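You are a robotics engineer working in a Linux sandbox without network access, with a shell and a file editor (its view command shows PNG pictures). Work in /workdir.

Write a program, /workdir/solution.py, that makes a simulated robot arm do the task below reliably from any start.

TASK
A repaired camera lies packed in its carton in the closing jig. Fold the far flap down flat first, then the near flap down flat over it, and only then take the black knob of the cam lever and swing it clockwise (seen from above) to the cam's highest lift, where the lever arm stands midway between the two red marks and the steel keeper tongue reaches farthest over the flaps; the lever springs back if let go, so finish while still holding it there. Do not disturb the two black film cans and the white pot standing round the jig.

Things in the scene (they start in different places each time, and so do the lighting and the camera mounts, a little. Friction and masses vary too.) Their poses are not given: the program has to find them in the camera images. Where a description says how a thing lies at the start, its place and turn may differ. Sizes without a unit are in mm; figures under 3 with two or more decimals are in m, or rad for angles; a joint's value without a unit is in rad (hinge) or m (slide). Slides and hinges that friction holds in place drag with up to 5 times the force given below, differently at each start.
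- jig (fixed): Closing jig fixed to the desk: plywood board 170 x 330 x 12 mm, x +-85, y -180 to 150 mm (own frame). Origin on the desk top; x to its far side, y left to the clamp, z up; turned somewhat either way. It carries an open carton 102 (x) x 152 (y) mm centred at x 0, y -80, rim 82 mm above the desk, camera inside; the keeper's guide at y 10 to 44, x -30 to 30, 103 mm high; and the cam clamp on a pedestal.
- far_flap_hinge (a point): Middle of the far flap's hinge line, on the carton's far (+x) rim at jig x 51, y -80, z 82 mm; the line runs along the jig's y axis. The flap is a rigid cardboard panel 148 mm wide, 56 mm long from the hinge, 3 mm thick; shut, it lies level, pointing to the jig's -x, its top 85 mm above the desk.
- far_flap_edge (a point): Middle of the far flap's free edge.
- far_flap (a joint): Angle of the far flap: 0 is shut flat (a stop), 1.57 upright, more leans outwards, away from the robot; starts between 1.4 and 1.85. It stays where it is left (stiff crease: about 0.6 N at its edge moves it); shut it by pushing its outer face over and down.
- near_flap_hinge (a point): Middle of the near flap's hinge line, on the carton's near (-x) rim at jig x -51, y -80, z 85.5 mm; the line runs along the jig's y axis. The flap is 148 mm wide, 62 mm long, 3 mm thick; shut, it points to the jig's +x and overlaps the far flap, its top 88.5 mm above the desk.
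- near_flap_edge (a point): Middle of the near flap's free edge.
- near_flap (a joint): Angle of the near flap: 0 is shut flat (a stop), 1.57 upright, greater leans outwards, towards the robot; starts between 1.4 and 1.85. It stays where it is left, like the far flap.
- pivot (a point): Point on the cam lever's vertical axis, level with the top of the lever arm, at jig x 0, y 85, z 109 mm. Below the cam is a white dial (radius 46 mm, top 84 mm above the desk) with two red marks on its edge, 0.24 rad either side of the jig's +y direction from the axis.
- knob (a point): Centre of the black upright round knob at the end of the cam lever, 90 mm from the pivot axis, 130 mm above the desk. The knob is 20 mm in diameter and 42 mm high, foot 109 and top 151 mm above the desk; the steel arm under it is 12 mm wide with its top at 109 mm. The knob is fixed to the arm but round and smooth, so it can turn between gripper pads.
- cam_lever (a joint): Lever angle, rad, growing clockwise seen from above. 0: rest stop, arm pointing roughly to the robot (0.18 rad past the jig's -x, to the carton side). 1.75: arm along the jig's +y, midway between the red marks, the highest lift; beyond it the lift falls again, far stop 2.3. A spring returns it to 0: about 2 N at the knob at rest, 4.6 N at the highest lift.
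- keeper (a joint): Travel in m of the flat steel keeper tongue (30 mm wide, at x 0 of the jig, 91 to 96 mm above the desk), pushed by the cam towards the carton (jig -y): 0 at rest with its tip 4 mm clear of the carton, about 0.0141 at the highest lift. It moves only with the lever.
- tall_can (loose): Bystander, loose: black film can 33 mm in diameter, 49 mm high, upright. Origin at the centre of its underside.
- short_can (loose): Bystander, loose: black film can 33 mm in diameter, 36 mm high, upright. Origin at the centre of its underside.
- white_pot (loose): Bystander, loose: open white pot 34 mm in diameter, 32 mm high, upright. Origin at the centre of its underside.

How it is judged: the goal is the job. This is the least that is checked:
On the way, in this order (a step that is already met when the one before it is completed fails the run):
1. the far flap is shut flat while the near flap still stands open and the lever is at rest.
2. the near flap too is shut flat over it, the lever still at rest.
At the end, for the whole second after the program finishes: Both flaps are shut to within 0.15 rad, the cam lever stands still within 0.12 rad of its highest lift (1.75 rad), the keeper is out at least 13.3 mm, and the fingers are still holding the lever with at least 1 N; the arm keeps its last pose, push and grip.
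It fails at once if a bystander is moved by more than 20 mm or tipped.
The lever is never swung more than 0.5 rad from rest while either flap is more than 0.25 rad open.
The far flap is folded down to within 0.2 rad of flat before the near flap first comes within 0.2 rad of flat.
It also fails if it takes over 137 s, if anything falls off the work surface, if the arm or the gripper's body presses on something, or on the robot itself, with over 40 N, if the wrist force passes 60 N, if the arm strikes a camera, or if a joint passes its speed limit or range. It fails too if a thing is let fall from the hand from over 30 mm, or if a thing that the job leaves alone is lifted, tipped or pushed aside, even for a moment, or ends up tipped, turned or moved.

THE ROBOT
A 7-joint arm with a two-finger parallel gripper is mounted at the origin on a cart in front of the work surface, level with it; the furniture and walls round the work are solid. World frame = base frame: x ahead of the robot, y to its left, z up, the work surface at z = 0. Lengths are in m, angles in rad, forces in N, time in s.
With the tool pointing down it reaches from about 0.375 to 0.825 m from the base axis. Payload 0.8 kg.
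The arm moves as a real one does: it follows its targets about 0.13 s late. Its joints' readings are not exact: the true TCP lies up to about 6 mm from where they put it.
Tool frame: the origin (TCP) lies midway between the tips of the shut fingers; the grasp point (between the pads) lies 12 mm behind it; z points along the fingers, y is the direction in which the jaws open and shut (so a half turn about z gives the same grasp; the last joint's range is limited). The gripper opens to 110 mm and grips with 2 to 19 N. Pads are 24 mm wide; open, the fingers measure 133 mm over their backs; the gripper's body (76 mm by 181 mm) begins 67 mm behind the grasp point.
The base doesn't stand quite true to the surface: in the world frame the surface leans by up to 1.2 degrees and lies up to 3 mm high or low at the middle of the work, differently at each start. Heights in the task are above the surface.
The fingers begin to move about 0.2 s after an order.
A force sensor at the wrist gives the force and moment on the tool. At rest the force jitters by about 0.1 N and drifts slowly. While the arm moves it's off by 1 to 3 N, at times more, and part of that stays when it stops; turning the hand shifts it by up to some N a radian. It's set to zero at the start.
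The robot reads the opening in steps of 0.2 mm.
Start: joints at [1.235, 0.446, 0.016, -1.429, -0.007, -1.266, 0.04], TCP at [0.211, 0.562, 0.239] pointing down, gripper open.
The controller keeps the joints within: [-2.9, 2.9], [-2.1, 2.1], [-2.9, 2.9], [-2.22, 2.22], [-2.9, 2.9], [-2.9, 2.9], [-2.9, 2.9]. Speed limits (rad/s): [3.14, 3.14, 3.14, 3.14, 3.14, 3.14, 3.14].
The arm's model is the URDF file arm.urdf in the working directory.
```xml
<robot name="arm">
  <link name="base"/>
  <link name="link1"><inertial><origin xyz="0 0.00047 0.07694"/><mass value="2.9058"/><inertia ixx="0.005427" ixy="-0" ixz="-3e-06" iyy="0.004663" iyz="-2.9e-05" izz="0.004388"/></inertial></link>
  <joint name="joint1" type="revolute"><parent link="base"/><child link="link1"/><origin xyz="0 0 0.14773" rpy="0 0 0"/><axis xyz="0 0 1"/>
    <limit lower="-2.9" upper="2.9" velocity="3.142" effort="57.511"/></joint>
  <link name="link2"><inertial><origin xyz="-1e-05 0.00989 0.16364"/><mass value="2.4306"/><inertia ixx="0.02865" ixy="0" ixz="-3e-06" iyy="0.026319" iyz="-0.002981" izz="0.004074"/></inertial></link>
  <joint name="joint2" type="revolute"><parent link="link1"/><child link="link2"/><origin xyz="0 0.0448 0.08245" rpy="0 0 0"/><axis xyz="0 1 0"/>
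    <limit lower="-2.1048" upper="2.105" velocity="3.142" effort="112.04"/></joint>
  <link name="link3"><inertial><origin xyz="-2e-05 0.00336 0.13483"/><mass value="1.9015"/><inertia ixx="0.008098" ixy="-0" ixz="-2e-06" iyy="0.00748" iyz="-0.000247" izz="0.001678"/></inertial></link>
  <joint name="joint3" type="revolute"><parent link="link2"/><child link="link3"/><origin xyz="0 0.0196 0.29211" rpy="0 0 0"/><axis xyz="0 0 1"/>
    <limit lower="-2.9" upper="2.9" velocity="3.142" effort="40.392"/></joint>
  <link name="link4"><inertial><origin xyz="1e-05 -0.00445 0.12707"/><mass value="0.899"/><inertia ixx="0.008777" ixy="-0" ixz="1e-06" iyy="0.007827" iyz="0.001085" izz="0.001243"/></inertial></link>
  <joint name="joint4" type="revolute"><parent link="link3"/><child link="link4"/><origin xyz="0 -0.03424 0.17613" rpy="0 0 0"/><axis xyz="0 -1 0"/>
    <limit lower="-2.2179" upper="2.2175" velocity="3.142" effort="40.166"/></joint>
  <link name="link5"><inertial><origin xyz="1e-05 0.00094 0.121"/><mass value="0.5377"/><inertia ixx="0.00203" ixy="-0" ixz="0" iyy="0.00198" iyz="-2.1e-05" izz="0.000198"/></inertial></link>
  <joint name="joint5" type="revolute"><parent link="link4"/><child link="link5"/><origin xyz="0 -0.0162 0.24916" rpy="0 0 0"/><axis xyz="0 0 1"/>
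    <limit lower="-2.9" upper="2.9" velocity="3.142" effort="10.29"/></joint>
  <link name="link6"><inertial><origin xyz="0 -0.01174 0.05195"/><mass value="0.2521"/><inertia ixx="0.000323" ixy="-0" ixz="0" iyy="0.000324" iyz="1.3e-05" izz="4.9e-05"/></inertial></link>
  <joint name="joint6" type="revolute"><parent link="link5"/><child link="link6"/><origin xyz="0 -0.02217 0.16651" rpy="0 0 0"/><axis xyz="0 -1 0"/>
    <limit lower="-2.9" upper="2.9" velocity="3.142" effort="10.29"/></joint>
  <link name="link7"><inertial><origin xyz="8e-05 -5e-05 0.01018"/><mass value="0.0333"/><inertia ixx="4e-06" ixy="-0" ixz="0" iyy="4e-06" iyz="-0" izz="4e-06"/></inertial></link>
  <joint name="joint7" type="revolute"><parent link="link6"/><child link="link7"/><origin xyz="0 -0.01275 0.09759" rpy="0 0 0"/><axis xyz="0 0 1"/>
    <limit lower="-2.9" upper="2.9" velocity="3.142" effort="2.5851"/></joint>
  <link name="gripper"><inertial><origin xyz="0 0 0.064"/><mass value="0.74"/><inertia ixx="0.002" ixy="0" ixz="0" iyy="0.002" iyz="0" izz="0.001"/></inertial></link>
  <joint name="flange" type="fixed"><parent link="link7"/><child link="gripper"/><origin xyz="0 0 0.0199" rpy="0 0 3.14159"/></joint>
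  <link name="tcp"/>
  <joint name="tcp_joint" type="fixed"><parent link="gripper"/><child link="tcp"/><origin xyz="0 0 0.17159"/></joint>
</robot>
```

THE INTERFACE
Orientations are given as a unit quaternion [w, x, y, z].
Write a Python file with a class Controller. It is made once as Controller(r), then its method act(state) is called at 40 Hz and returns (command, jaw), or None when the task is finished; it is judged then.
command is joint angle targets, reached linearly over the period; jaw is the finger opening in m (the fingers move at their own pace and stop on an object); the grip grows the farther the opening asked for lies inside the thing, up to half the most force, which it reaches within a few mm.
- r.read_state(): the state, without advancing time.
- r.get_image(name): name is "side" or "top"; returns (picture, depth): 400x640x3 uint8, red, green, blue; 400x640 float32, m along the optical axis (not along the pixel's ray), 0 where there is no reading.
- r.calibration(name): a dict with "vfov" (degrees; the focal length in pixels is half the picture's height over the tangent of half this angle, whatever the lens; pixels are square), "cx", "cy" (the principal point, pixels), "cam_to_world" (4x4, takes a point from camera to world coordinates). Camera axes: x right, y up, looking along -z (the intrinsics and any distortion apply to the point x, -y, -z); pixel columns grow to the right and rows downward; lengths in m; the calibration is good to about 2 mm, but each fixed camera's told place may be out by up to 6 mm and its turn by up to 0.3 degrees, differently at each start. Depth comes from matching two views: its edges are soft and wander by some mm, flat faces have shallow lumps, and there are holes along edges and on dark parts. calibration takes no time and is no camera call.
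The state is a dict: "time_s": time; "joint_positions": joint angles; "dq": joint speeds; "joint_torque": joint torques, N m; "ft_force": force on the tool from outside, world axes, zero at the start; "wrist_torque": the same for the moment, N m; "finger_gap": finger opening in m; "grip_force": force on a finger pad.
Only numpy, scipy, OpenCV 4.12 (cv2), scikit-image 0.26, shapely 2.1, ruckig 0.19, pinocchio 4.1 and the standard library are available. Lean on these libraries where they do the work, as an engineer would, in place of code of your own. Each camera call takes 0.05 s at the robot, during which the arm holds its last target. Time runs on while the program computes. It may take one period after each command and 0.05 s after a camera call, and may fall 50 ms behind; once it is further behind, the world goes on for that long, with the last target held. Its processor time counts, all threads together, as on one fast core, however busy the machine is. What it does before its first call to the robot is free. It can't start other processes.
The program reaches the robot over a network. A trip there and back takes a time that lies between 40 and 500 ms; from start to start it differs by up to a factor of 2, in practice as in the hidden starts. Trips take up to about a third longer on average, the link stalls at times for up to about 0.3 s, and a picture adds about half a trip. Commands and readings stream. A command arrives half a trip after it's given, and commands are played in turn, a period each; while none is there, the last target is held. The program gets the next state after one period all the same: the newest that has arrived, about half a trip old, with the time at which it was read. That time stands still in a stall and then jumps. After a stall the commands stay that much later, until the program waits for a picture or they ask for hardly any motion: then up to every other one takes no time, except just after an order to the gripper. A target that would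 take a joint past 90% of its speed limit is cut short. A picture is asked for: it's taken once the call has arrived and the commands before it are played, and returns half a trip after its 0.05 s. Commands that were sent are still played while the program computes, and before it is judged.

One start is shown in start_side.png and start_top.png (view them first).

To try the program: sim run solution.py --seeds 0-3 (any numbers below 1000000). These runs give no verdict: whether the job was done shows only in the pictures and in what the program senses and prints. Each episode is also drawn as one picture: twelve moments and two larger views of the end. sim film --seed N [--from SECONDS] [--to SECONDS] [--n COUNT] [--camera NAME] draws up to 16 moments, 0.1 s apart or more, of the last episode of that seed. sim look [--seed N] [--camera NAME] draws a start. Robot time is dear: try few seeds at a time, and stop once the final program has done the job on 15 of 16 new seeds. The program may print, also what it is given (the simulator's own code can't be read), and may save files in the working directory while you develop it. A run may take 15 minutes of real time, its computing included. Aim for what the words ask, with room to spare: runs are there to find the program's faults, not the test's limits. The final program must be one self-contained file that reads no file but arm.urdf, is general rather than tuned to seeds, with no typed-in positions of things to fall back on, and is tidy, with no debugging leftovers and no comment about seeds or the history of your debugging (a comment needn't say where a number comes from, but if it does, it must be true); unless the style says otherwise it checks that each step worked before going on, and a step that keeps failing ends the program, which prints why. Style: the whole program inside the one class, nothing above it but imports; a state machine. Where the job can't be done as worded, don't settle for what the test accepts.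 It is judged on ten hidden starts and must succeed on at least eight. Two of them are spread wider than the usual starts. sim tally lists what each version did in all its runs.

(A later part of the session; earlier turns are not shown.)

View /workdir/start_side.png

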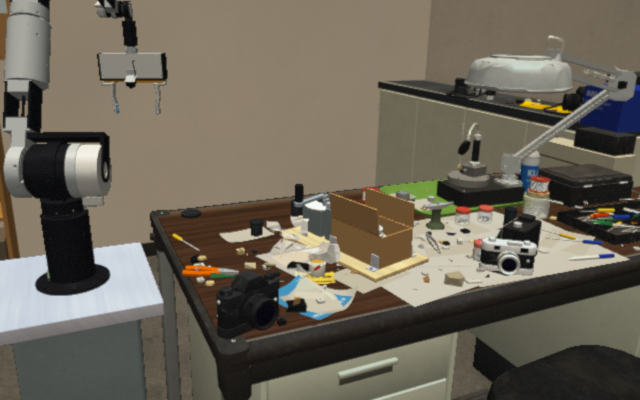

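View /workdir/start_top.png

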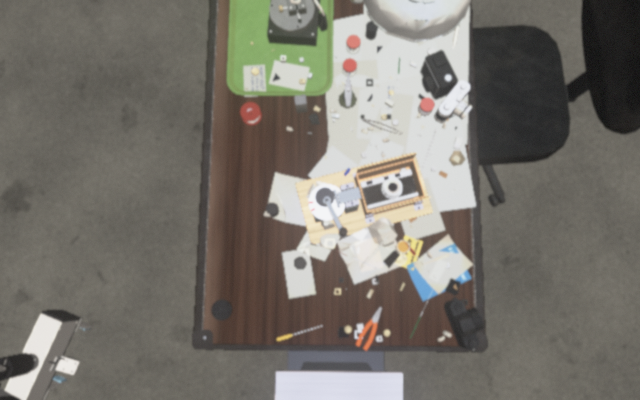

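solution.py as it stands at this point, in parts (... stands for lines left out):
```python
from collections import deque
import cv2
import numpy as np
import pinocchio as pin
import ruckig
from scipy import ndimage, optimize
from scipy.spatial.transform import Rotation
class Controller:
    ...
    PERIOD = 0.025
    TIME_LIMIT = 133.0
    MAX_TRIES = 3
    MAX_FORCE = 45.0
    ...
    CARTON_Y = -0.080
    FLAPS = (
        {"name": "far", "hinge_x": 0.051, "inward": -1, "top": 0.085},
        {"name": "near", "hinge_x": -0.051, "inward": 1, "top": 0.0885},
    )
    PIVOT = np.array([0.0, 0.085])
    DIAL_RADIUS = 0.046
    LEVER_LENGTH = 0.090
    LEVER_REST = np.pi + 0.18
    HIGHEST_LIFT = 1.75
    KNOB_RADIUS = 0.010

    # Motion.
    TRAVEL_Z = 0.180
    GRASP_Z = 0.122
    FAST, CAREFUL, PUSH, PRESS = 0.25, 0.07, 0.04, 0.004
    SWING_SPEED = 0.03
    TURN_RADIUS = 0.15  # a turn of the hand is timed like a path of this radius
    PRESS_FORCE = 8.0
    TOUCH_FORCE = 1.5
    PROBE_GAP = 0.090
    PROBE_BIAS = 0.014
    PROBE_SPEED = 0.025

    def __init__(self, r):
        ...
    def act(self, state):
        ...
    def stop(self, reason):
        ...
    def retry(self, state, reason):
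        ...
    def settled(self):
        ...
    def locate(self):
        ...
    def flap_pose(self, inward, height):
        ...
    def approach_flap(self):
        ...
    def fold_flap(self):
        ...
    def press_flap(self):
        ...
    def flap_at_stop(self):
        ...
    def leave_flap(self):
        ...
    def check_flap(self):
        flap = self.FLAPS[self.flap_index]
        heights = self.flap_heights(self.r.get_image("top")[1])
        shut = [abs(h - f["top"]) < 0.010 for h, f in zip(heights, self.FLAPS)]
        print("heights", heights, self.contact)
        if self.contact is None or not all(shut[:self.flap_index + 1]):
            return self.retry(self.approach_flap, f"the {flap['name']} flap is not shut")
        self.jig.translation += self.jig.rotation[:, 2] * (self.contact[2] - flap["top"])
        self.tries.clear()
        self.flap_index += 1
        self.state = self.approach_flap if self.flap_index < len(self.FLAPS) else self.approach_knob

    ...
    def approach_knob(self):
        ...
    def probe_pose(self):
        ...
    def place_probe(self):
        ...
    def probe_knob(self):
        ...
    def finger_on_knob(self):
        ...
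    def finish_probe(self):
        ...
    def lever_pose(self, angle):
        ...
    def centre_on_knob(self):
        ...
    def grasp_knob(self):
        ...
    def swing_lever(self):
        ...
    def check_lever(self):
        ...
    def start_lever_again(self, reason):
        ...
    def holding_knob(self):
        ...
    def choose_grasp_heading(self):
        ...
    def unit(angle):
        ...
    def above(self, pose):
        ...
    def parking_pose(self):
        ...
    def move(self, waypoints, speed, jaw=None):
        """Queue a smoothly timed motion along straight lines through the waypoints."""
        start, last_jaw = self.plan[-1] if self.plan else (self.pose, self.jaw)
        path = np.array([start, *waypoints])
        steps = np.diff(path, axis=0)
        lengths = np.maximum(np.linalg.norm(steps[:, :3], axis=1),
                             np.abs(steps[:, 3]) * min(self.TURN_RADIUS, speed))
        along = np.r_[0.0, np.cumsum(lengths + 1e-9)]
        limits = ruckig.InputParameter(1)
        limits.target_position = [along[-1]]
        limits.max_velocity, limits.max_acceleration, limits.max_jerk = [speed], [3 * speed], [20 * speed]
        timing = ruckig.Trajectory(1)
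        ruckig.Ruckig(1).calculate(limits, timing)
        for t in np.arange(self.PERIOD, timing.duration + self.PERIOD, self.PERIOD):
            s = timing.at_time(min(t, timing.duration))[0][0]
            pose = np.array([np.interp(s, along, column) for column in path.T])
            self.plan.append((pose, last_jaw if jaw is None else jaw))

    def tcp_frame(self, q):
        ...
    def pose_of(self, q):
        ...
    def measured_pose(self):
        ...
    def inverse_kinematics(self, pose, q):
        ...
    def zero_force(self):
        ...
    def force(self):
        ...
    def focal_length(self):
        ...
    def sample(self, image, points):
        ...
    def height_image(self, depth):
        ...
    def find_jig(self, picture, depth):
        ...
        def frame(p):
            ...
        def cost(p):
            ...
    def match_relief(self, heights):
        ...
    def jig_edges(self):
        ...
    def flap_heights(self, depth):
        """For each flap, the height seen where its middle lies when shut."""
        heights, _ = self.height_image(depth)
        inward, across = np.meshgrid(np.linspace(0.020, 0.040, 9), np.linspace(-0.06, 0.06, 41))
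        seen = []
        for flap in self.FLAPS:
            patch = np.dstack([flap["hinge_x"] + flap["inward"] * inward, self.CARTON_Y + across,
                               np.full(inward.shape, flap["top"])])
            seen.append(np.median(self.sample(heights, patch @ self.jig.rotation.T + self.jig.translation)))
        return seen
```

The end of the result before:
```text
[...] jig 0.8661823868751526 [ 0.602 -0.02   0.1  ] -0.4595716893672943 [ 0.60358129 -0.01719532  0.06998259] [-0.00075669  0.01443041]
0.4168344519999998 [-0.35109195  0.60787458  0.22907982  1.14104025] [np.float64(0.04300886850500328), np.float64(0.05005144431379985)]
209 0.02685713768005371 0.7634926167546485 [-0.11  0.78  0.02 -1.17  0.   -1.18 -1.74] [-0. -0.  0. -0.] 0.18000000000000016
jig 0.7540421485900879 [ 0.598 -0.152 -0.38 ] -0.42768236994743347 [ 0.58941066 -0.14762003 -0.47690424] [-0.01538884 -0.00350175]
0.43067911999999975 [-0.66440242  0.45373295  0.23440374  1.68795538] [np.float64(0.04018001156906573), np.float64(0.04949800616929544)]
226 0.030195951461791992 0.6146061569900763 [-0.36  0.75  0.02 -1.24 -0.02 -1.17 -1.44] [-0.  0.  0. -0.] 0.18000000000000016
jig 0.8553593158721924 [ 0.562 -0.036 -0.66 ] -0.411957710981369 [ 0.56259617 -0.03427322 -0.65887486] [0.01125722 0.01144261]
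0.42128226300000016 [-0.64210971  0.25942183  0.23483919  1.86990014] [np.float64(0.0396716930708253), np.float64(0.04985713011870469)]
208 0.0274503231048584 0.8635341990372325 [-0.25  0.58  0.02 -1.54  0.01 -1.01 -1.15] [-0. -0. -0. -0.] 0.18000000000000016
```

```bash
cd /workdir; python - <<'E'
s=open('solution.py').read()
s=s.replace('''    TURN_RADIUS = 0.15  # a turn of the hand is timed like a path of this radius
''','''    TURN_SPEED = 1.0
''').replace('''np.linalg.norm(steps[:, :3], axis=1),
                             np.abs(steps[:, 3]) * min(self.TURN_RADIUS, speed))''','''np.linalg.norm(steps[:, :3], axis=1), np.abs(steps[:, 3]) * speed / self.TURN_SPEED)''')
s=s.replace('''flap["top"])
        self.tries.clear()''','''flap["top"])
        self.pose = self.pose_of(self.q)
        self.tries.clear()''')
open('solution.py','w').write(s)
E
cat > dev/go.sh <<'E'
cd /workdir; cat solution.py dev/wrap.txt > dev/logged.py; sim run dev/logged.py --seeds $1
E
cat > dev/plot.py <<'E'
import pickle,sys,numpy as np
np.set_printoptions(precision=1,suppress=True,linewidth=200,floatmode='fixed')
L=pickle.load(open(f'dev/log{sys.argv[1]}.pkl','rb'))['log']; step=int(sys.argv[2]); only=sys.argv[3:]
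prev=None
for k,l in enumerate(L):
    if (l[1]!=prev or k%step==0) and (not only or l[1] in only): print(f'{l[0]:.2f} {l[1]:15s}',l[2][:3]*1e3,l[3][:3]*1e3,'F',l[4],f'jaw {l[5]*1e3:.1f} {l[6]*1e3:.1f} g {l[7]:.1f}')
    prev=l[1]
E
bash dev/go.sh 0; python dev/plot.py 0 12
```

```text
seed 0: ran (60.55 s, 0.44 s of it while the program computed)
  peaks (forces smoothed over 0.04 s; joint_speed as a share of its limit): {'wrist_N': 21.28, 'joint_speed': 0.31}
  printed:
    jig 0.7607091665267944 [ 0.622 -0.036 -0.22 ] -0.4393387734889984 [ 0.61746664 -0.03057606 -0.33227032] [-0.00246583  0.00858154]
    heights [np.float64(0.0820714520528178), np.float64(0.05175326106642326)] [ 0.02132366 -0.07991877  0.08507303  1.57068874]
    heights [np.float64(0.08407341613625173), np.float64(0.08744818083403552)] [-0.02133643 -0.08004798  0.08844289  1.57093991]
    probe 0.007674049995515701
    probe -0.002375728636849966
    done [-0.00066113  0.00043549  0.00020481 -0.00036672] [-7.50031841 -4.70560938  4.16177187]
    log 0
seed 0 drawn, picture: /workdir/pics/film_9_0.png
1 run
0.00 approach_flap   [-578.5  428.6  231.7] [-578.5  428.6  231.7] F [0.0 0.0 0.0] jaw 109.8 109.8 g 0.0
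1.12 fold_flap       [-578.5  428.6  231.7] [-578.5  428.9  232.3] F [-0.1  0.1 -0.1] jaw 0.0 109.8 g 0.0
1.26 fold_flap       [-577.2  427.7  231.6] [-578.4  428.9  232.3] F [ 0.0  0.0 -0.1] jaw 0.0 109.8 g 0.0
1.51 fold_flap       [-541.7  401.1  228.9] [-578.5  428.9  232.3] F [ 0.1  0.1 -0.1] jaw 0.0 109.8 g 0.0
1.84 fold_flap       [-481.9  356.4  224.3] [-576.3  428.7  233.8] F [-0.4  0.4 -0.1] jaw 0.0 104.1 g 0.0
2.12 fold_flap       [-422.0  311.5  219.8] [-539.4  400.1  229.4] F [-1.0  0.2  0.2] jaw 0.0 65.0 g 0.0
2.43 fold_flap       [-362.0  266.6  215.2] [-477.9  354.3  225.1] F [ 0.1  0.4 -0.8] jaw 0.0 21.4 g 0.0
2.73 fold_flap       [-302.1  221.8  210.7] [-418.0  309.3  220.4] F [ 0.3  1.0 -1.2] jaw 0.0 0.5 g 0.0
2.99 fold_flap       [-242.2  176.9  206.1] [-366.4  270.6  216.5] F [ 0.1 -1.1  0.2] jaw 0.0 0.5 g 0.0
3.36 fold_flap       [-182.3  132.0  201.5] [-303.8  223.5  211.8] F [-0.2 -0.5 -0.5] jaw 0.0 0.5 g 0.0
3.63 fold_flap       [-122.3   87.2  197.0] [-251.9  181.3  208.4] F [-0.8 -0.2 -1.3] jaw 0.0 0.5 g 0.0
3.95 fold_flap       [-62.4  42.3 192.4] [-190.1  133.4  202.3] F [-0.3  0.6 -0.5] jaw 0.0 0.5 g 0.0
4.25 fold_flap       [ -2.5  -2.5 187.9] [-130.5   89.2  197.9] F [ 0.2 -0.6  0.6] jaw 0.0 0.5 g 0.0
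4.53 fold_flap       [ 57.5 -47.4 183.3] [-75.9  48.8 193.8] F [-0.0  1.1 -0.5] jaw 0.0 0.5 g 0.0
4.83 fold_flap       [ 98.3 -78.0 180.2] [-16.0   4.4 189.4] F [ 0.1  0.2 -0.7] jaw 0.0 0.5 g 0.0
5.09 fold_flap       [101.0 -80.0 179.5] [ 37.3 -35.2 185.6] F [-0.7  0.0 -1.1] jaw 0.0 0.5 g 0.0
5.36 fold_flap       [101.0 -80.0 167.1] [ 84.2 -70.3 181.8] F [ 0.2 -0.1  0.2] jaw 0.0 0.5 g 0.0
5.73 fold_flap       [101.0 -80.0 146.2] [100.0 -80.0 180.2] F [0.2 0.1 0.5] jaw 0.0 0.5 g 0.0
6.05 fold_flap       [101.0 -80.0 125.4] [103.4 -79.7 169.5] F [-0.1  0.1  0.3] jaw 0.0 0.5 g 0.0
6.33 fold_flap       [101.0 -80.0 115.2] [101.4 -80.1 147.4] F [-0.4 -0.4  0.3] jaw 0.0 0.5 g 0.0
6.65 fold_flap       [101.0 -80.0 115.0] [101.1 -80.4 127.6] F [ 0.3  0.0 -0.1] jaw 0.0 0.5 g 0.0
6.92 fold_flap       [101.0 -80.0 115.0] [100.9 -80.4 115.8] F [-0.5  0.2  0.1] jaw 0.0 0.5 g 0.0
7.14 press_flap      [101.0 -80.0 115.0] [101.1 -80.4 115.2] F [ 0.1 -0.0  0.1] jaw 0.0 0.5 g 0.0
7.18 press_flap      [100.7 -80.0 115.0] [101.1 -80.4 115.2] F [-0.1  0.0  0.0] jaw 0.0 0.5 g 0.0
7.56 press_flap      [ 93.6 -80.0 115.0] [101.2 -80.4 115.2] F [ 0.1 -0.1 -0.0] jaw 0.0 0.5 g 0.0
7.85 press_flap      [ 81.7 -80.0 115.0] [100.1 -80.5 113.9] F [0.4 0.0 0.2] jaw 0.0 0.5 g 0.0
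8.14 press_flap      [ 69.7 -80.0 115.0] [ 93.0 -80.2 112.8] F [ 0.0 -0.3  0.0] jaw 0.0 0.5 g 0.0
8.40 press_flap      [ 57.7 -80.0 115.0] [ 84.3 -80.1 114.8] F [ 0.2 -0.2  0.3] jaw 0.0 0.5 g 0.0
8.74 press_flap      [ 45.7 -80.0 114.5] [ 70.9 -80.2 115.0] F [0.5 0.1 0.1] jaw 0.0 0.5 g 0.0
9.06 press_flap      [ 34.4 -80.0 110.6] [ 59.1 -80.1 115.9] F [ 1.1 -0.6  1.2] jaw 0.0 0.5 g 0.7
9.28 press_flap      [ 25.4 -80.0 102.9] [ 49.9 -80.1 115.5] F [ 2.1 -0.3  1.8] jaw 0.0 0.5 g 1.0
9.66 press_flap      [ 21.9 -80.0  97.4] [ 34.8 -80.1 110.6] F [ 2.3 -0.8  0.9] jaw 0.0 0.5 g 0.9
9.92 press_flap      [ 21.8 -80.0  97.2] [ 27.0 -80.1 104.4] F [ 2.3 -0.3  0.1] jaw 0.0 0.5 g 0.8
10.18 press_flap      [ 21.8 -80.0  97.2] [ 22.3 -80.0  98.3] F [ 2.1 -0.1  0.6] jaw 0.0 0.5 g 0.8
10.48 leave_flap      [ 21.8 -80.0  97.2] [ 21.8 -80.0  97.4] F [ 2.1 -0.4  1.0] jaw 0.0 0.5 g 0.8
10.56 leave_flap      [ 21.8 -80.0  97.2] [ 21.8 -80.0  97.4] F [ 1.8 -0.4  1.0] jaw 0.0 0.5 g 0.8
10.85 leave_flap      [ 21.8 -80.0  96.6] [ 21.8 -79.9  97.4] F [ 1.8 -0.4  0.9] jaw 0.0 0.5 g 0.8
11.15 leave_flap      [ 21.7 -80.0  95.4] [ 21.8 -80.0  97.3] F [ 1.7 -0.4  0.9] jaw 0.0 0.5 g 0.8
11.45 leave_flap      [ 21.7 -80.0  94.2] [ 21.7 -80.0  97.1] F [ 1.1 -0.4  1.2] jaw 0.0 0.5 g 0.8
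11.72 leave_flap      [ 21.7 -80.0  93.0] [ 21.6 -80.0  96.7] F [ 0.1 -0.4  1.9] jaw 0.0 0.5 g 0.9
12.03 leave_flap      [ 21.6 -80.0  91.8] [ 21.4 -80.0  94.9] F [-0.9 -0.3  2.1] jaw 0.0 0.5 g 0.9
12.35 leave_flap      [ 21.6 -80.0  90.6] [ 21.5 -80.0  93.1] F [-1.1  0.1  2.2] jaw 0.0 0.5 g 0.9
12.63 leave_flap      [ 21.6 -80.0  89.4] [ 21.6 -80.0  91.9] F [-1.4  0.1  2.4] jaw 0.0 0.5 g 0.9
12.96 leave_flap      [ 21.5 -80.0  88.2] [ 21.5 -79.9  90.6] F [-1.2 -0.4  2.4] jaw 0.0 0.5 g 1.0
13.22 leave_flap      [ 21.5 -80.0  87.0] [ 21.5 -79.9  89.6] F [-1.4 -0.4  2.3] jaw 0.0 0.5 g 1.0
13.54 leave_flap      [ 21.5 -80.0  85.8] [ 21.4 -79.9  88.3] F [-1.9 -0.1  2.1] jaw 0.0 0.5 g 1.0
13.86 leave_flap      [ 21.4 -80.0  84.6] [ 21.4 -79.9  87.0] F [-1.9 -0.1  2.1] jaw 0.0 0.5 g 1.0
14.13 leave_flap      [ 21.4 -80.0  83.4] [ 21.3 -79.9  85.9] F [-1.9  0.1  2.0] jaw 0.0 0.5 g 1.0
14.45 leave_flap      [ 21.4 -80.0  82.2] [ 21.3 -79.9  85.2] F [-3.6 -0.1  4.2] jaw 0.0 0.5 g 2.1
14.66 leave_flap      [ 21.3 -80.0  81.0] [ 21.3 -79.9  85.1] F [-5.1 -0.1  8.0] jaw 0.0 0.5 g 4.0
14.68 check_flap      [ 21.3 -80.0  81.0] [ 21.3 -79.9  85.1] F [-5.2  0.0  8.3] jaw 0.0 0.5 g 4.1
15.03 check_flap      [ 21.3 -80.0  92.0] [ 21.3 -79.9  85.0] F [-7.4 -0.2 12.8] jaw 0.0 0.5 g 6.4
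15.33 check_flap      [ 21.3 -80.0 131.2] [ 21.4 -79.9  84.9] F [-9.3 -0.4 16.5] jaw 0.0 0.5 g 8.3
15.66 check_flap      [ 21.3 -80.0 169.9] [ 17.8 -80.5  86.8] F [ 0.7 -0.1 -1.5] jaw 0.0 0.5 g 0.0
15.93 check_flap      [ 21.3 -80.0 180.0] [ 20.4 -79.9 124.8] F [ 0.7  0.3 -0.9] jaw 0.0 0.5 g 0.0
16.26 check_flap      [ 12.5 -62.4 180.6] [ 21.6 -79.4 169.6] F [ 0.4 -0.3 -0.1] jaw 0.0 0.5 g 0.0
16.50 check_flap      [-18.9  -0.0 182.9] [ 21.3 -79.2 179.6] F [ 0.3  0.1 -0.1] jaw 0.0 0.5 g 0.0
16.82 check_flap      [-52.6  66.9 185.4] [ 16.5 -65.8 182.9] F [0.8 0.0 0.8] jaw 0.0 0.5 g 0.0
17.14 check_flap      [-86.3 133.9 187.8] [-16.8  -1.6 184.3] F [0.3 0.9 0.6] jaw 0.0 0.5 g 0.0
17.43 check_flap      [-113.1  187.1  189.8] [-47.9  60.3 186.6] F [-0.5 -0.1 -1.1] jaw 0.0 0.5 g 0.0
17.74 check_flap      [-116.5  193.9  190.0] [-85.2 129.7 187.6] F [-0.4 -0.6 -0.1] jaw 0.0 0.5 g 0.0
18.06 check_flap      [-116.5  193.9  190.0] [-114.2  185.2  191.2] F [-0.4  0.4 -0.0] jaw 0.0 0.5 g 0.0
18.36 check_flap      [-116.5  193.9  190.0] [-116.7  193.3  190.1] F [ 0.1 -0.2  0.1] jaw 0.0 0.5 g 0.0
18.43 approach_flap   [-116.5  193.9  189.9] [-116.6  193.5  190.0] F [ 0.1 -0.2  0.1] jaw 0.0 0.5 g 0.0
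19.22 fold_flap       [-116.5  193.9  189.9] [-116.6  194.0  189.9] F [ 0.2 -0.1 -0.0] jaw 0.0 0.5 g 0.0
19.37 fold_flap       [-116.3  191.1  189.8] [-116.6  194.0  189.9] F [ 0.2 -0.3 -0.1] jaw 0.0 0.5 g 0.0
19.63 fold_flap       [-113.6  141.9  188.0] [-116.6  194.0  189.9] F [ 0.3 -0.1 -0.0] jaw 0.0 0.5 g 0.0
19.95 fold_flap       [-109.3   67.1  185.3] [-115.5  192.7  189.8] F [0.3 0.3 0.3] jaw 0.0 0.5 g 0.0
20.27 fold_flap       [-105.1   -7.7  182.6] [-112.5  136.3  187.8] F [ 0.6 -0.8  0.3] jaw 0.0 0.5 g 0.0
20.48 fold_flap       [-101.6  -70.2  180.4] [-109.2   84.1  186.2] F [-0.5 -0.2  0.2] jaw 0.0 0.5 g 0.0
20.83 fold_flap       [-101.0  -80.0  180.0] [-104.1   -5.7  183.0] F [-0.2 -0.1  0.3] jaw 0.0 0.5 g 0.0
21.17 fold_flap       [-101.0  -80.0  171.9] [-100.8  -71.8  180.5] F [ 0.7 -0.5  0.2] jaw 0.0 0.5 g 0.0
21.41 fold_flap       [-101.0  -80.0  151.4] [-100.8  -79.7  180.0] F [-0.1  0.3  0.2] jaw 0.0 0.5 g 0.0
21.77 fold_flap       [-101.0  -80.0  130.5] [-100.8  -79.7  173.0] F [0.1 0.6 0.5] jaw 0.0 0.5 g 0.0
22.01 fold_flap       [-101.0  -80.0  118.8] [-101.0  -79.9  156.9] F [0.0 0.5 0.2] jaw 0.0 0.5 g 0.0
22.37 fold_flap       [-101.0  -80.0  118.5] [-101.1  -80.0  131.5] F [-0.2  0.7 -0.1] jaw 0.0 0.5 g 0.0
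22.59 fold_flap       [-101.0  -80.0  118.5] [-101.4  -80.1  121.1] F [-0.1 -0.1  0.1] jaw 0.0 0.5 g 0.0
22.96 press_flap      [-101.0  -80.0  118.5] [-101.0  -80.1  118.6] F [-0.2 -0.0  0.0] jaw 0.0 0.5 g 0.0
23.25 press_flap      [-97.1 -80.0 118.5] [-100.9  -80.1  118.5] F [ 0.0 -0.2  0.1] jaw 0.0 0.5 g 0.0
23.52 press_flap      [-85.7 -80.0 118.5] [-100.9  -80.2  118.5] F [-0.1 -0.1  0.2] jaw 0.0 0.5 g 0.0
23.83 press_flap      [-73.7 -80.0 118.5] [-101.6  -80.4  116.4] F [-0.1 -0.2 -0.2] jaw 0.0 0.5 g 0.0
24.06 press_flap      [-61.7 -80.0 118.5] [-92.4 -79.9 117.4] F [-0.3 -0.1 -0.5] jaw 0.0 0.5 g 0.0
24.42 press_flap      [-49.7 -80.0 118.4] [-76.8 -79.9 118.6] F [-1.3 -0.2  2.2] jaw 0.0 0.5 g 0.8
24.77 press_flap      [-38.0 -80.0 115.9] [-67.8 -80.0 118.5] F [-2.6 -0.2  1.6] jaw 0.0 0.5 g 1.0
25.04 press_flap      [-28.0 -80.0 109.3] [-57.6 -80.0 117.6] F [-2.1  0.1 -1.3] jaw 0.0 0.5 g 0.8
25.35 press_flap      [-22.4 -80.0 101.8] [-44.2 -80.1 117.7] F [-2.5 -0.5  0.1] jaw 0.0 0.5 g 0.7
25.66 press_flap      [-21.8 -80.0 100.7] [-32.7 -80.0 113.3] F [-2.0  0.0  0.3] jaw 0.0 0.5 g 0.6
25.78 press_flap      [-21.8 -80.0 100.7] [-29.1 -80.1 110.3] F [-1.7  0.2  0.6] jaw 0.0 0.5 g 0.6
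26.27 press_flap      [-21.8 -80.0 100.7] [-21.8 -80.0 100.9] F [-1.3 -0.4  0.7] jaw 0.0 0.5 g 0.5
26.32 leave_flap      [-21.8 -80.0 100.7] [-21.8 -80.0 100.9] F [-1.3 -0.4  0.7] jaw 0.0 0.5 g 0.5
26.57 leave_flap      [-21.8 -80.0 100.5] [-21.7 -80.0 100.9] F [-1.4 -0.4  0.8] jaw 0.0 0.5 g 0.5
26.81 leave_flap      [-21.7 -80.0  99.4] [-21.7 -80.0 100.9] F [-1.3 -0.5  0.7] jaw 0.0 0.5 g 0.5
27.16 leave_flap      [-21.7 -80.0  98.2] [-21.5 -80.0 100.3] F [-1.1 -0.6  0.8] jaw 0.0 0.5 g 0.5
27.46 leave_flap      [-21.7 -80.0  97.0] [-21.4 -80.0 100.1] F [-1.2 -0.5  0.7] jaw 0.0 0.5 g 0.5
27.74 leave_flap      [-21.6 -80.0  95.8] [-20.9 -79.9  99.3] F [-1.4 -0.6  0.7] jaw 0.0 0.5 g 0.5
28.05 leave_flap      [-21.6 -80.0  94.6] [-20.4 -79.8  98.4] F [-1.4 -0.6  1.1] jaw 0.0 0.5 g 0.5
28.32 leave_flap      [-21.6 -80.0  93.4] [-20.0 -79.8  97.5] F [-0.6 -0.4  1.0] jaw 0.0 0.5 g 0.6
28.42 leave_flap      [-21.5 -80.0  92.2] [-20.0 -79.8  97.1] F [ 0.2 -0.4  1.5] jaw 0.0 0.5 g 0.6
28.96 leave_flap      [-21.5 -80.0  91.0] [-21.4 -80.0  94.1] F [1.0 0.2 1.5] jaw 0.0 0.5 g 0.6
29.25 leave_flap      [-21.5 -80.0  89.8] [-21.5 -80.0  93.0] F [ 0.9 -0.1  1.4] jaw 0.0 0.5 g 0.6
29.53 leave_flap      [-21.4 -80.0  88.6] [-21.5 -80.1  91.8] F [0.8 0.1 1.2] jaw 0.0 0.5 g 0.6
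29.81 leave_flap      [-21.4 -80.0  87.4] [-21.4 -80.1  90.8] F [1.0 0.2 1.4] jaw 0.0 0.5 g 0.6
30.15 leave_flap      [-21.4 -80.0  86.2] [-21.4 -80.1  89.4] F [ 1.2 -0.3  1.5] jaw 0.0 0.5 g 0.6
30.46 leave_flap      [-21.3 -80.0  85.0] [-21.4 -80.1  88.6] F [ 0.0 -0.2  4.4] jaw 0.0 0.5 g 2.1
30.69 check_flap      [-21.3 -80.0  84.2] [-21.3 -80.0  88.4] F [-2.0 -0.4  9.0] jaw 0.0 0.5 g 4.4
30.77 check_flap      [-21.3 -80.0  84.7] [-21.3 -80.1  88.4] F [-2.6 -0.3 10.1] jaw 0.0 0.5 g 4.9
31.05 check_flap      [-21.3 -80.0 106.6] [-21.3 -80.1  88.3] F [-4.3 -0.3 13.4] jaw 0.0 0.5 g 6.7
31.36 check_flap      [-21.3 -80.0 148.4] [-21.3 -80.1  88.2] F [-6.7 -0.4 19.0] jaw 0.0 0.5 g 9.4
31.62 check_flap      [-21.3 -80.0 177.8] [-21.4 -80.1  88.4] F [2.3 0.3 8.7] jaw 0.0 0.5 g 4.3
31.82 check_flap      [-21.8 -78.5 180.1] [-27.1 -81.1 100.4] F [ 0.4  0.4 -0.4] jaw 0.0 0.5 g 0.0
32.18 check_flap      [-36.4 -36.6 181.6] [-21.5 -80.1 157.1] F [0.1 0.1 0.6] jaw 0.0 0.5 g 0.0
32.55 check_flap      [-61.0  34.1 184.2] [-21.3 -80.1 179.5] F [-0.0 -0.3 -0.0] jaw 0.0 0.5 g 0.0
32.84 check_flap      [-85.6 104.9 186.7] [-25.0 -61.6 183.1] F [ 0.7 -1.3  0.2] jaw 0.0 0.5 g 0.0
33.13 check_flap      [-109.0  172.2  189.2] [-47.3   2.9 185.3] F [ 0.8  0.3 -0.8] jaw 0.0 0.5 g 0.0
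33.42 check_flap      [-116.5  193.9  190.0] [-74.8  70.4 186.3] F [-0.2 -0.5  0.3] jaw 0.0 0.5 g 0.0
33.70 check_flap      [-116.5  193.9  190.0] [-97.3 135.2 190.4] F [0.1 0.3 0.5] jaw 0.0 0.5 g 0.0
34.06 check_flap      [-116.5  193.9  190.0] [-116.1  190.9  191.2] F [0.4 0.2 0.2] jaw 0.0 0.5 g 0.0
34.32 approach_knob   [-116.5  193.9  190.1] [-116.6  193.5  190.3] F [ 0.1 -0.3 -0.1] jaw 0.0 0.5 g 0.0
35.08 place_probe     [-116.5  193.9  190.1] [-116.5  193.9  190.1] F [ 0.1 -0.3  0.2] jaw 90.0 0.5 g 0.0
35.35 place_probe     [-114.3  174.4  188.5] [-116.5  193.9  190.1] F [ 0.1 -0.2  0.3] jaw 90.0 0.5 g 0.0
35.67 place_probe     [-106.7  105.6  183.1] [-116.5  193.9  190.0] F [ 0.1 -0.3  0.2] jaw 90.0 0.5 g 0.0
35.93 place_probe     [-102.4   67.2  180.1] [-113.7  178.1  188.0] F [-0.7  0.4  0.5] jaw 90.0 28.6 g 0.0
36.24 place_probe     [-102.3   66.4  180.0] [-105.4  109.2  183.1] F [-1.2 -1.3 -0.6] jaw 90.0 72.5 g 0.0
36.58 place_probe     [-102.3   66.4  180.0] [-101.5   69.1  179.9] F [-0.5 -0.3 -0.0] jaw 90.0 89.9 g 0.0
36.83 probe_knob      [-102.3   66.4  180.0] [-102.2   67.4  180.0] F [-0.6 -0.2  0.1] jaw 90.0 89.9 g 0.0
36.88 probe_knob      [-102.3   66.4  179.8] [-102.3   67.3  180.0] F [-0.7 -0.4  0.1] jaw 90.0 89.9 g 0.0
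37.16 probe_knob      [-102.3   66.4  160.9] [-102.4   66.8  180.0] F [-0.6 -0.3  0.2] jaw 90.0 89.9 g 0.0
37.43 probe_knob      [-102.3   66.4  127.7] [-102.2   66.8  179.5] F [-0.4 -0.4  0.2] jaw 90.0 89.9 g 0.0
37.77 probe_knob      [-102.3   66.4  122.0] [-102.0   66.7  156.4] F [-0.8 -0.7  0.2] jaw 90.0 89.9 g 0.0
38.08 probe_knob      [-102.3   66.4  122.0] [-102.8   66.1  125.3] F [-0.6 -0.2  0.2] jaw 90.0 89.9 g 0.0
38.35 probe_knob      [-102.3   66.4  122.0] [-102.1   66.4  122.2] F [-0.3 -0.4  0.2] jaw 90.0 89.9 g 0.0
38.40 finish_probe    [-102.3   66.4  122.0] [-102.1   66.4  122.2] F [ 0.0 -0.1  0.1] jaw 90.0 89.9 g 0.0
38.62 finish_probe    [-102.3   66.4  122.0] [-102.1   66.4  122.2] F [-0.1  0.0  0.0] jaw 83.1 89.9 g 0.0
38.96 finish_probe    [-102.3   66.4  122.0] [-102.1   66.2  122.2] F [0.1 0.2 0.1] jaw 75.6 89.9 g 0.0
39.25 finish_probe    [-102.3   66.4  122.0] [-102.6   66.5  121.8] F [-0.4  0.2 -0.1] jaw 68.1 84.9 g 0.0
39.56 finish_probe    [-102.3   66.4  122.0] [-102.6   66.2  121.6] F [-0.1  0.1 -0.0] jaw 60.6 78.7 g 0.0
39.82 finish_probe    [-102.3   66.4  122.0] [-102.6   66.1  121.6] F [-0.1  0.2  0.1] jaw 53.1 72.2 g 0.0
40.15 finish_probe    [-102.3   66.4  122.0] [-102.6   66.1  121.6] F [-0.2  0.2 -0.1] jaw 45.6 64.0 g 0.0
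40.48 finish_probe    [-102.3   66.4  122.0] [-102.6   66.2  121.6] F [-0.2  0.1  0.0] jaw 38.1 56.0 g 0.0
40.77 finish_probe    [-102.3   66.4  122.0] [-102.6   66.2  121.6] F [-0.1  0.2  0.1] jaw 30.6 48.3 g 0.0
41.07 finish_probe    [-102.3   66.4  122.0] [-102.6   66.1  121.6] F [-0.1  0.1  0.0] jaw 23.1 41.1 g 0.0
41.33 finish_probe    [-102.3   66.4  122.0] [-102.6   66.1  121.6] F [-0.2  0.2  0.0] jaw 15.6 34.4 g 0.0
41.41 place_probe     [-102.3   66.4  122.0] [-102.3   66.2  121.7] F [ 2.3  0.8 -1.9] jaw 90.0 32.6 g 1.3
41.61 place_probe     [-102.3   66.4  122.0] [-99.9  66.6 121.6] F [11.7  3.0 -4.5] jaw 90.0 27.6 g 6.0
41.96 place_probe     [-102.3   66.4  122.0] [-97.1  67.1 121.6] F [18.6  4.3 -9.1] jaw 90.0 21.9 g 9.6
42.02 probe_knob      [-102.3   66.4  122.0] [-97.1  67.1 121.6] F [18.6  4.5 -9.3] jaw 90.0 21.9 g 9.6
42.23 probe_knob      [-102.0   65.9  122.0] [-101.7   65.2  120.7] F [-0.1  0.2  0.1] jaw 90.0 38.6 g 0.0
42.54 probe_knob      [-100.5   63.7  122.0] [-101.9   65.1  120.6] F [-0.2  0.1 -0.1] jaw 90.0 81.9 g 0.0
42.88 probe_knob      [-98.8  61.3 122.0] [-102.3   65.3  120.6] F [ 0.1  0.6 -0.1] jaw 90.0 89.9 g 0.0
43.17 probe_knob      [-97.1  58.9 122.0] [-102.2   64.8  120.5] F [ 0.9  1.2 -0.2] jaw 90.0 89.9 g 0.0
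43.48 probe_knob      [-95.5  56.5 122.0] [-101.2   62.2  120.6] F [2.1 0.3 0.2] jaw 90.0 89.9 g 0.0
43.77 probe_knob      [-94.0  54.3 122.0] [-100.1   59.6  120.6] F [ 2.7 -0.3  0.5] jaw 90.0 89.9 g 0.0
44.03 probe_knob      [-93.6  53.7 122.0] [-99.1  57.2 120.6] F [ 3.4 -0.8  0.4] jaw 90.0 89.9 g 0.0
44.38 probe_knob      [-93.6  53.7 122.0] [-98.0  54.4 120.7] F [ 3.4 -1.5 -0.6] jaw 90.0 89.9 g 0.0
44.67 probe_knob      [-93.6  53.7 122.0] [-97.0  53.3 120.5] F [ 4.0 -1.7  0.1] jaw 90.0 89.9 g 0.0
44.97 finish_probe    [-93.6  53.7 122.0] [-93.9  52.9 121.8] F [ 0.1 -0.1 -0.2] jaw 90.0 89.9 g 0.0
45.27 finish_probe    [-93.6  53.7 122.0] [-93.4  52.8 122.0] F [-0.0 -0.1  0.1] jaw 82.5 89.9 g 0.0
45.51 finish_probe    [-93.6  53.7 122.0] [-93.5  53.4 122.0] F [-0.0 -0.3  0.0] jaw 75.0 89.9 g 0.0
45.83 finish_probe    [-93.6  53.7 122.0] [-93.5  53.6 122.0] F [ 0.1 -0.2  0.1] jaw 67.5 85.7 g 0.0
46.14 finish_probe    [-93.6  53.7 122.0] [-93.6  53.6 122.0] F [-0.1 -0.1  0.1] jaw 60.0 78.9 g 0.0
46.46 finish_probe    [-93.6  53.7 122.0] [-93.5  53.6 122.0] F [ 0.0 -0.2  0.1] jaw 52.5 71.0 g 0.0
46.75 finish_probe    [-93.6  53.7 122.0] [-93.5  53.6 122.0] F [ 0.1 -0.2 -0.0] jaw 45.0 63.7 g 0.0
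47.05 finish_probe    [-93.6  53.7 122.0] [-93.6  53.7 122.0] F [-0.0 -0.2 -0.0] jaw 37.5 56.3 g 0.0
47.24 centre_on_knob  [-93.6  53.7 122.0] [-93.7  54.3 122.0] F [ 0.4  1.6 -1.1] jaw 90.0 51.5 g 0.7
47.38 centre_on_knob  [-93.6  53.7 122.0] [-93.9  55.8 121.9] F [ 0.2  3.9 -1.0] jaw 90.0 48.3 g 1.9
47.62 centre_on_knob  [-93.6  53.7 122.0] [-94.4  58.6 121.9] F [-0.2  7.7 -2.4] jaw 90.0 42.1 g 3.9
47.96 centre_on_knob  [-93.6  53.7 122.0] [-94.8  61.3 121.9] F [ 0.9  4.4 -2.0] jaw 90.0 37.1 g 2.0
48.21 centre_on_knob  [-93.6  53.7 122.0] [-94.1  58.4 122.1] F [ 0.1 -0.2  0.2] jaw 90.0 70.0 g 0.0
48.58 centre_on_knob  [-93.6  53.7 122.0] [-94.1  58.4 122.1] F [ 0.0 -0.2  0.1] jaw 90.0 89.9 g 0.0
48.65 grasp_knob      [-93.6  53.7 122.0] [-94.1  58.4 122.0] F [-0.0 -0.1  0.2] jaw 90.0 89.9 g 0.0
48.84 grasp_knob      [-94.2  57.1 122.0] [-94.1  58.4 122.1] F [ 0.0 -0.0  0.3] jaw 90.0 89.9 g 0.0
49.17 grasp_knob      [-96.3  68.6 122.0] [-94.1  58.4 122.1] F [-0.1 -0.1  0.2] jaw 90.0 89.9 g 0.0
49.40 grasp_knob      [-96.5  69.9 122.0] [-93.9  56.8 122.1] F [ 0.2 -0.7  0.3] jaw 90.0 89.9 g 0.0
49.75 grasp_knob      [-96.5  69.9 122.0] [-96.4  68.9 121.9] F [ 0.2 -0.3  0.5] jaw 90.0 89.9 g 0.0
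49.96 swing_lever     [-96.5  69.9 122.0] [-96.6  69.8 122.0] F [-0.0 -0.0 -0.1] jaw 10.0 89.9 g 0.0
50.05 swing_lever     [-96.5  69.9 122.0] [-96.6  69.8 122.0] F [ 0.1  0.1 -0.1] jaw 10.0 89.9 g 0.0
50.36 swing_lever     [-96.5  69.9 122.0] [-96.5  69.8 122.0] F [ 0.1 -0.2 -0.1] jaw 10.0 89.9 g 0.0
50.62 swing_lever     [-96.5  69.9 122.0] [-96.5  69.8 122.0] F [ 0.0 -0.0  0.1] jaw 10.0 84.2 g 0.0
50.92 swing_lever     [-96.5  69.9 122.0] [-96.5  69.8 122.0] F [ 0.0 -0.1  0.0] jaw 10.0 44.1 g 0.0
51.27 check_lever     [-96.5  69.9 122.0] [-96.5  69.9 122.0] F [-0.0  0.1 -0.0] jaw 10.0 19.9 g 9.5
51.48 check_lever     [-97.0  72.7 122.0] [-96.5  69.9 122.0] F [ 0.1  0.1 -0.1] jaw 10.0 19.9 g 9.5
51.86 check_lever     [-97.8  81.3 122.0] [-96.5  69.9 122.0] F [ 0.0 -0.0 -0.1] jaw 10.0 19.9 g 9.5
52.12 check_lever     [-97.9  90.3 122.0] [-96.9  72.1 122.0] F [-0.7 -1.0  0.8] jaw 10.0 19.9 g 9.5
52.43 check_lever     [-97.0  99.2 122.0] [-97.9  80.6 122.0] F [-0.8 -2.2  1.8] jaw 10.0 19.9 g 9.5
52.77 check_lever     [-95.2 108.0 122.0] [-98.0  90.5 122.0] F [-0.8 -1.5  1.0] jaw 10.0 19.9 g 9.5
53.04 check_lever     [-92.6 116.6 122.0] [-97.2  98.8 122.1] F [-1.0 -2.7  1.6] jaw 10.0 19.9 g 9.5
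53.35 check_lever     [-89.1 124.9 122.0] [-95.5 107.8 122.1] F [-1.3 -2.5  1.8] jaw 10.0 19.9 g 9.5
53.67 check_lever     [-84.8 132.8 122.0] [-92.8 116.8 122.1] F [-1.2 -2.6  2.2] jaw 10.0 19.9 g 9.5
53.91 check_lever     [-79.7 140.3 122.0] [-90.0 123.6 122.1] F [-1.5 -3.2  2.4] jaw 10.0 19.9 g 9.5
54.27 check_lever     [-74.0 147.2 122.0] [-85.3 132.6 122.1] F [-1.4 -3.8  3.0] jaw 10.0 19.9 g 9.5
54.52 check_lever     [-67.5 153.4 122.0] [-81.0 139.1 122.1] F [-2.4 -3.8  2.3] jaw 10.0 19.9 g 9.5
54.86 check_lever     [-60.5 159.1 122.0] [-74.7 146.8 122.1] F [-2.8 -4.7  2.6] jaw 10.0 19.9 g 9.5
55.17 check_lever     [-52.9 163.9 122.0] [-68.3 153.1 122.2] F [-2.5 -4.8  2.8] jaw 10.0 19.9 g 9.5
55.43 check_lever     [-44.9 168.0 122.0] [-62.2 158.1 122.2] F [-2.9 -4.8  3.1] jaw 10.0 19.9 g 9.5
55.74 check_lever     [-36.5 171.3 122.0] [-54.6 163.3 122.2] F [-3.2 -4.9  3.1] jaw 10.0 19.9 g 9.5
56.02 check_lever     [-27.9 173.7 122.0] [-47.5 167.1 122.2] F [-3.0 -6.3  3.3] jaw 10.0 19.9 g 9.5
56.37 check_lever     [-19.0 175.3 122.0] [-38.5 171.0 122.2] F [-3.2 -7.8  3.7] jaw 10.0 19.9 g 9.5
56.67 check_lever     [-10.6 175.9 122.0] [-29.8 173.6 122.2] F [-5.0 -6.2  3.4] jaw 10.0 19.9 g 9.5
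56.98 check_lever     [ -8.0 176.0 122.0] [-21.1 175.4 122.2] F [-6.0 -6.6  4.0] jaw 10.0 19.9 g 9.5
57.23 check_lever     [ -8.0 176.0 122.0] [-13.5 176.2 122.2] F [-6.6 -6.1  4.0] jaw 10.0 19.9 g 9.5
57.57 check_lever     [ -8.0 176.0 122.0] [ -8.8 176.4 122.2] F [-7.5 -5.0  4.4] jaw 10.0 19.9 g 9.6
57.75 end             [ -8.0 176.0 122.0] [ -8.7 176.4 122.2] F [-7.5 -4.7  4.2] jaw 10.0 19.9 g 9.6
```

View /workdir/pics/film_9_0.png

```bash
cd /workdir; cat > dev/end.py <<'E'
import pickle,sys,numpy as np,cv2
def project(P,cal):
    T=cal['cam_to_world']; c=(P-T[:3,3])@T[:3,:3]; f=200/np.tan(np.radians(cal['vfov'])/2)
    return np.stack([cal['cx']+f*c[...,0]/-c[...,2],cal['cy']-f*c[...,1]/-c[...,2]],-1)
out=[]
for i in sys.argv[1:]:
    d=pickle.load(open(f'dev/log{i}.pkl','rb')); J=d['jig']; row=[]
    for n,(im,dep) in d['imgs'][-2:]:
        c=project((J@[0,.04,.1,1])[:3],d[n]).astype(int)
        o=cv2.resize(cv2.getRectSubPix(np.ascontiguousarray(im[...,::-1]),(170,110),(float(c[0]),float(c[1]))),None,fx=3,fy=3,interpolation=cv2.INTER_CUBIC)
        cv2.putText(o,i,(5,20),0,.7,(0,0,255),2); row.append(o)
    out.append(np.hstack(row))
if len(out)>1:
    if len(out)%2: out.append(out[0]*0)
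    out=[np.hstack(out[k:k+2]) for k in range(0,len(out),2)]
cv2.imwrite('dev/e.png',np.vstack(out))
E
python dev/end.py 0
```

View /workdir/dev/e.png

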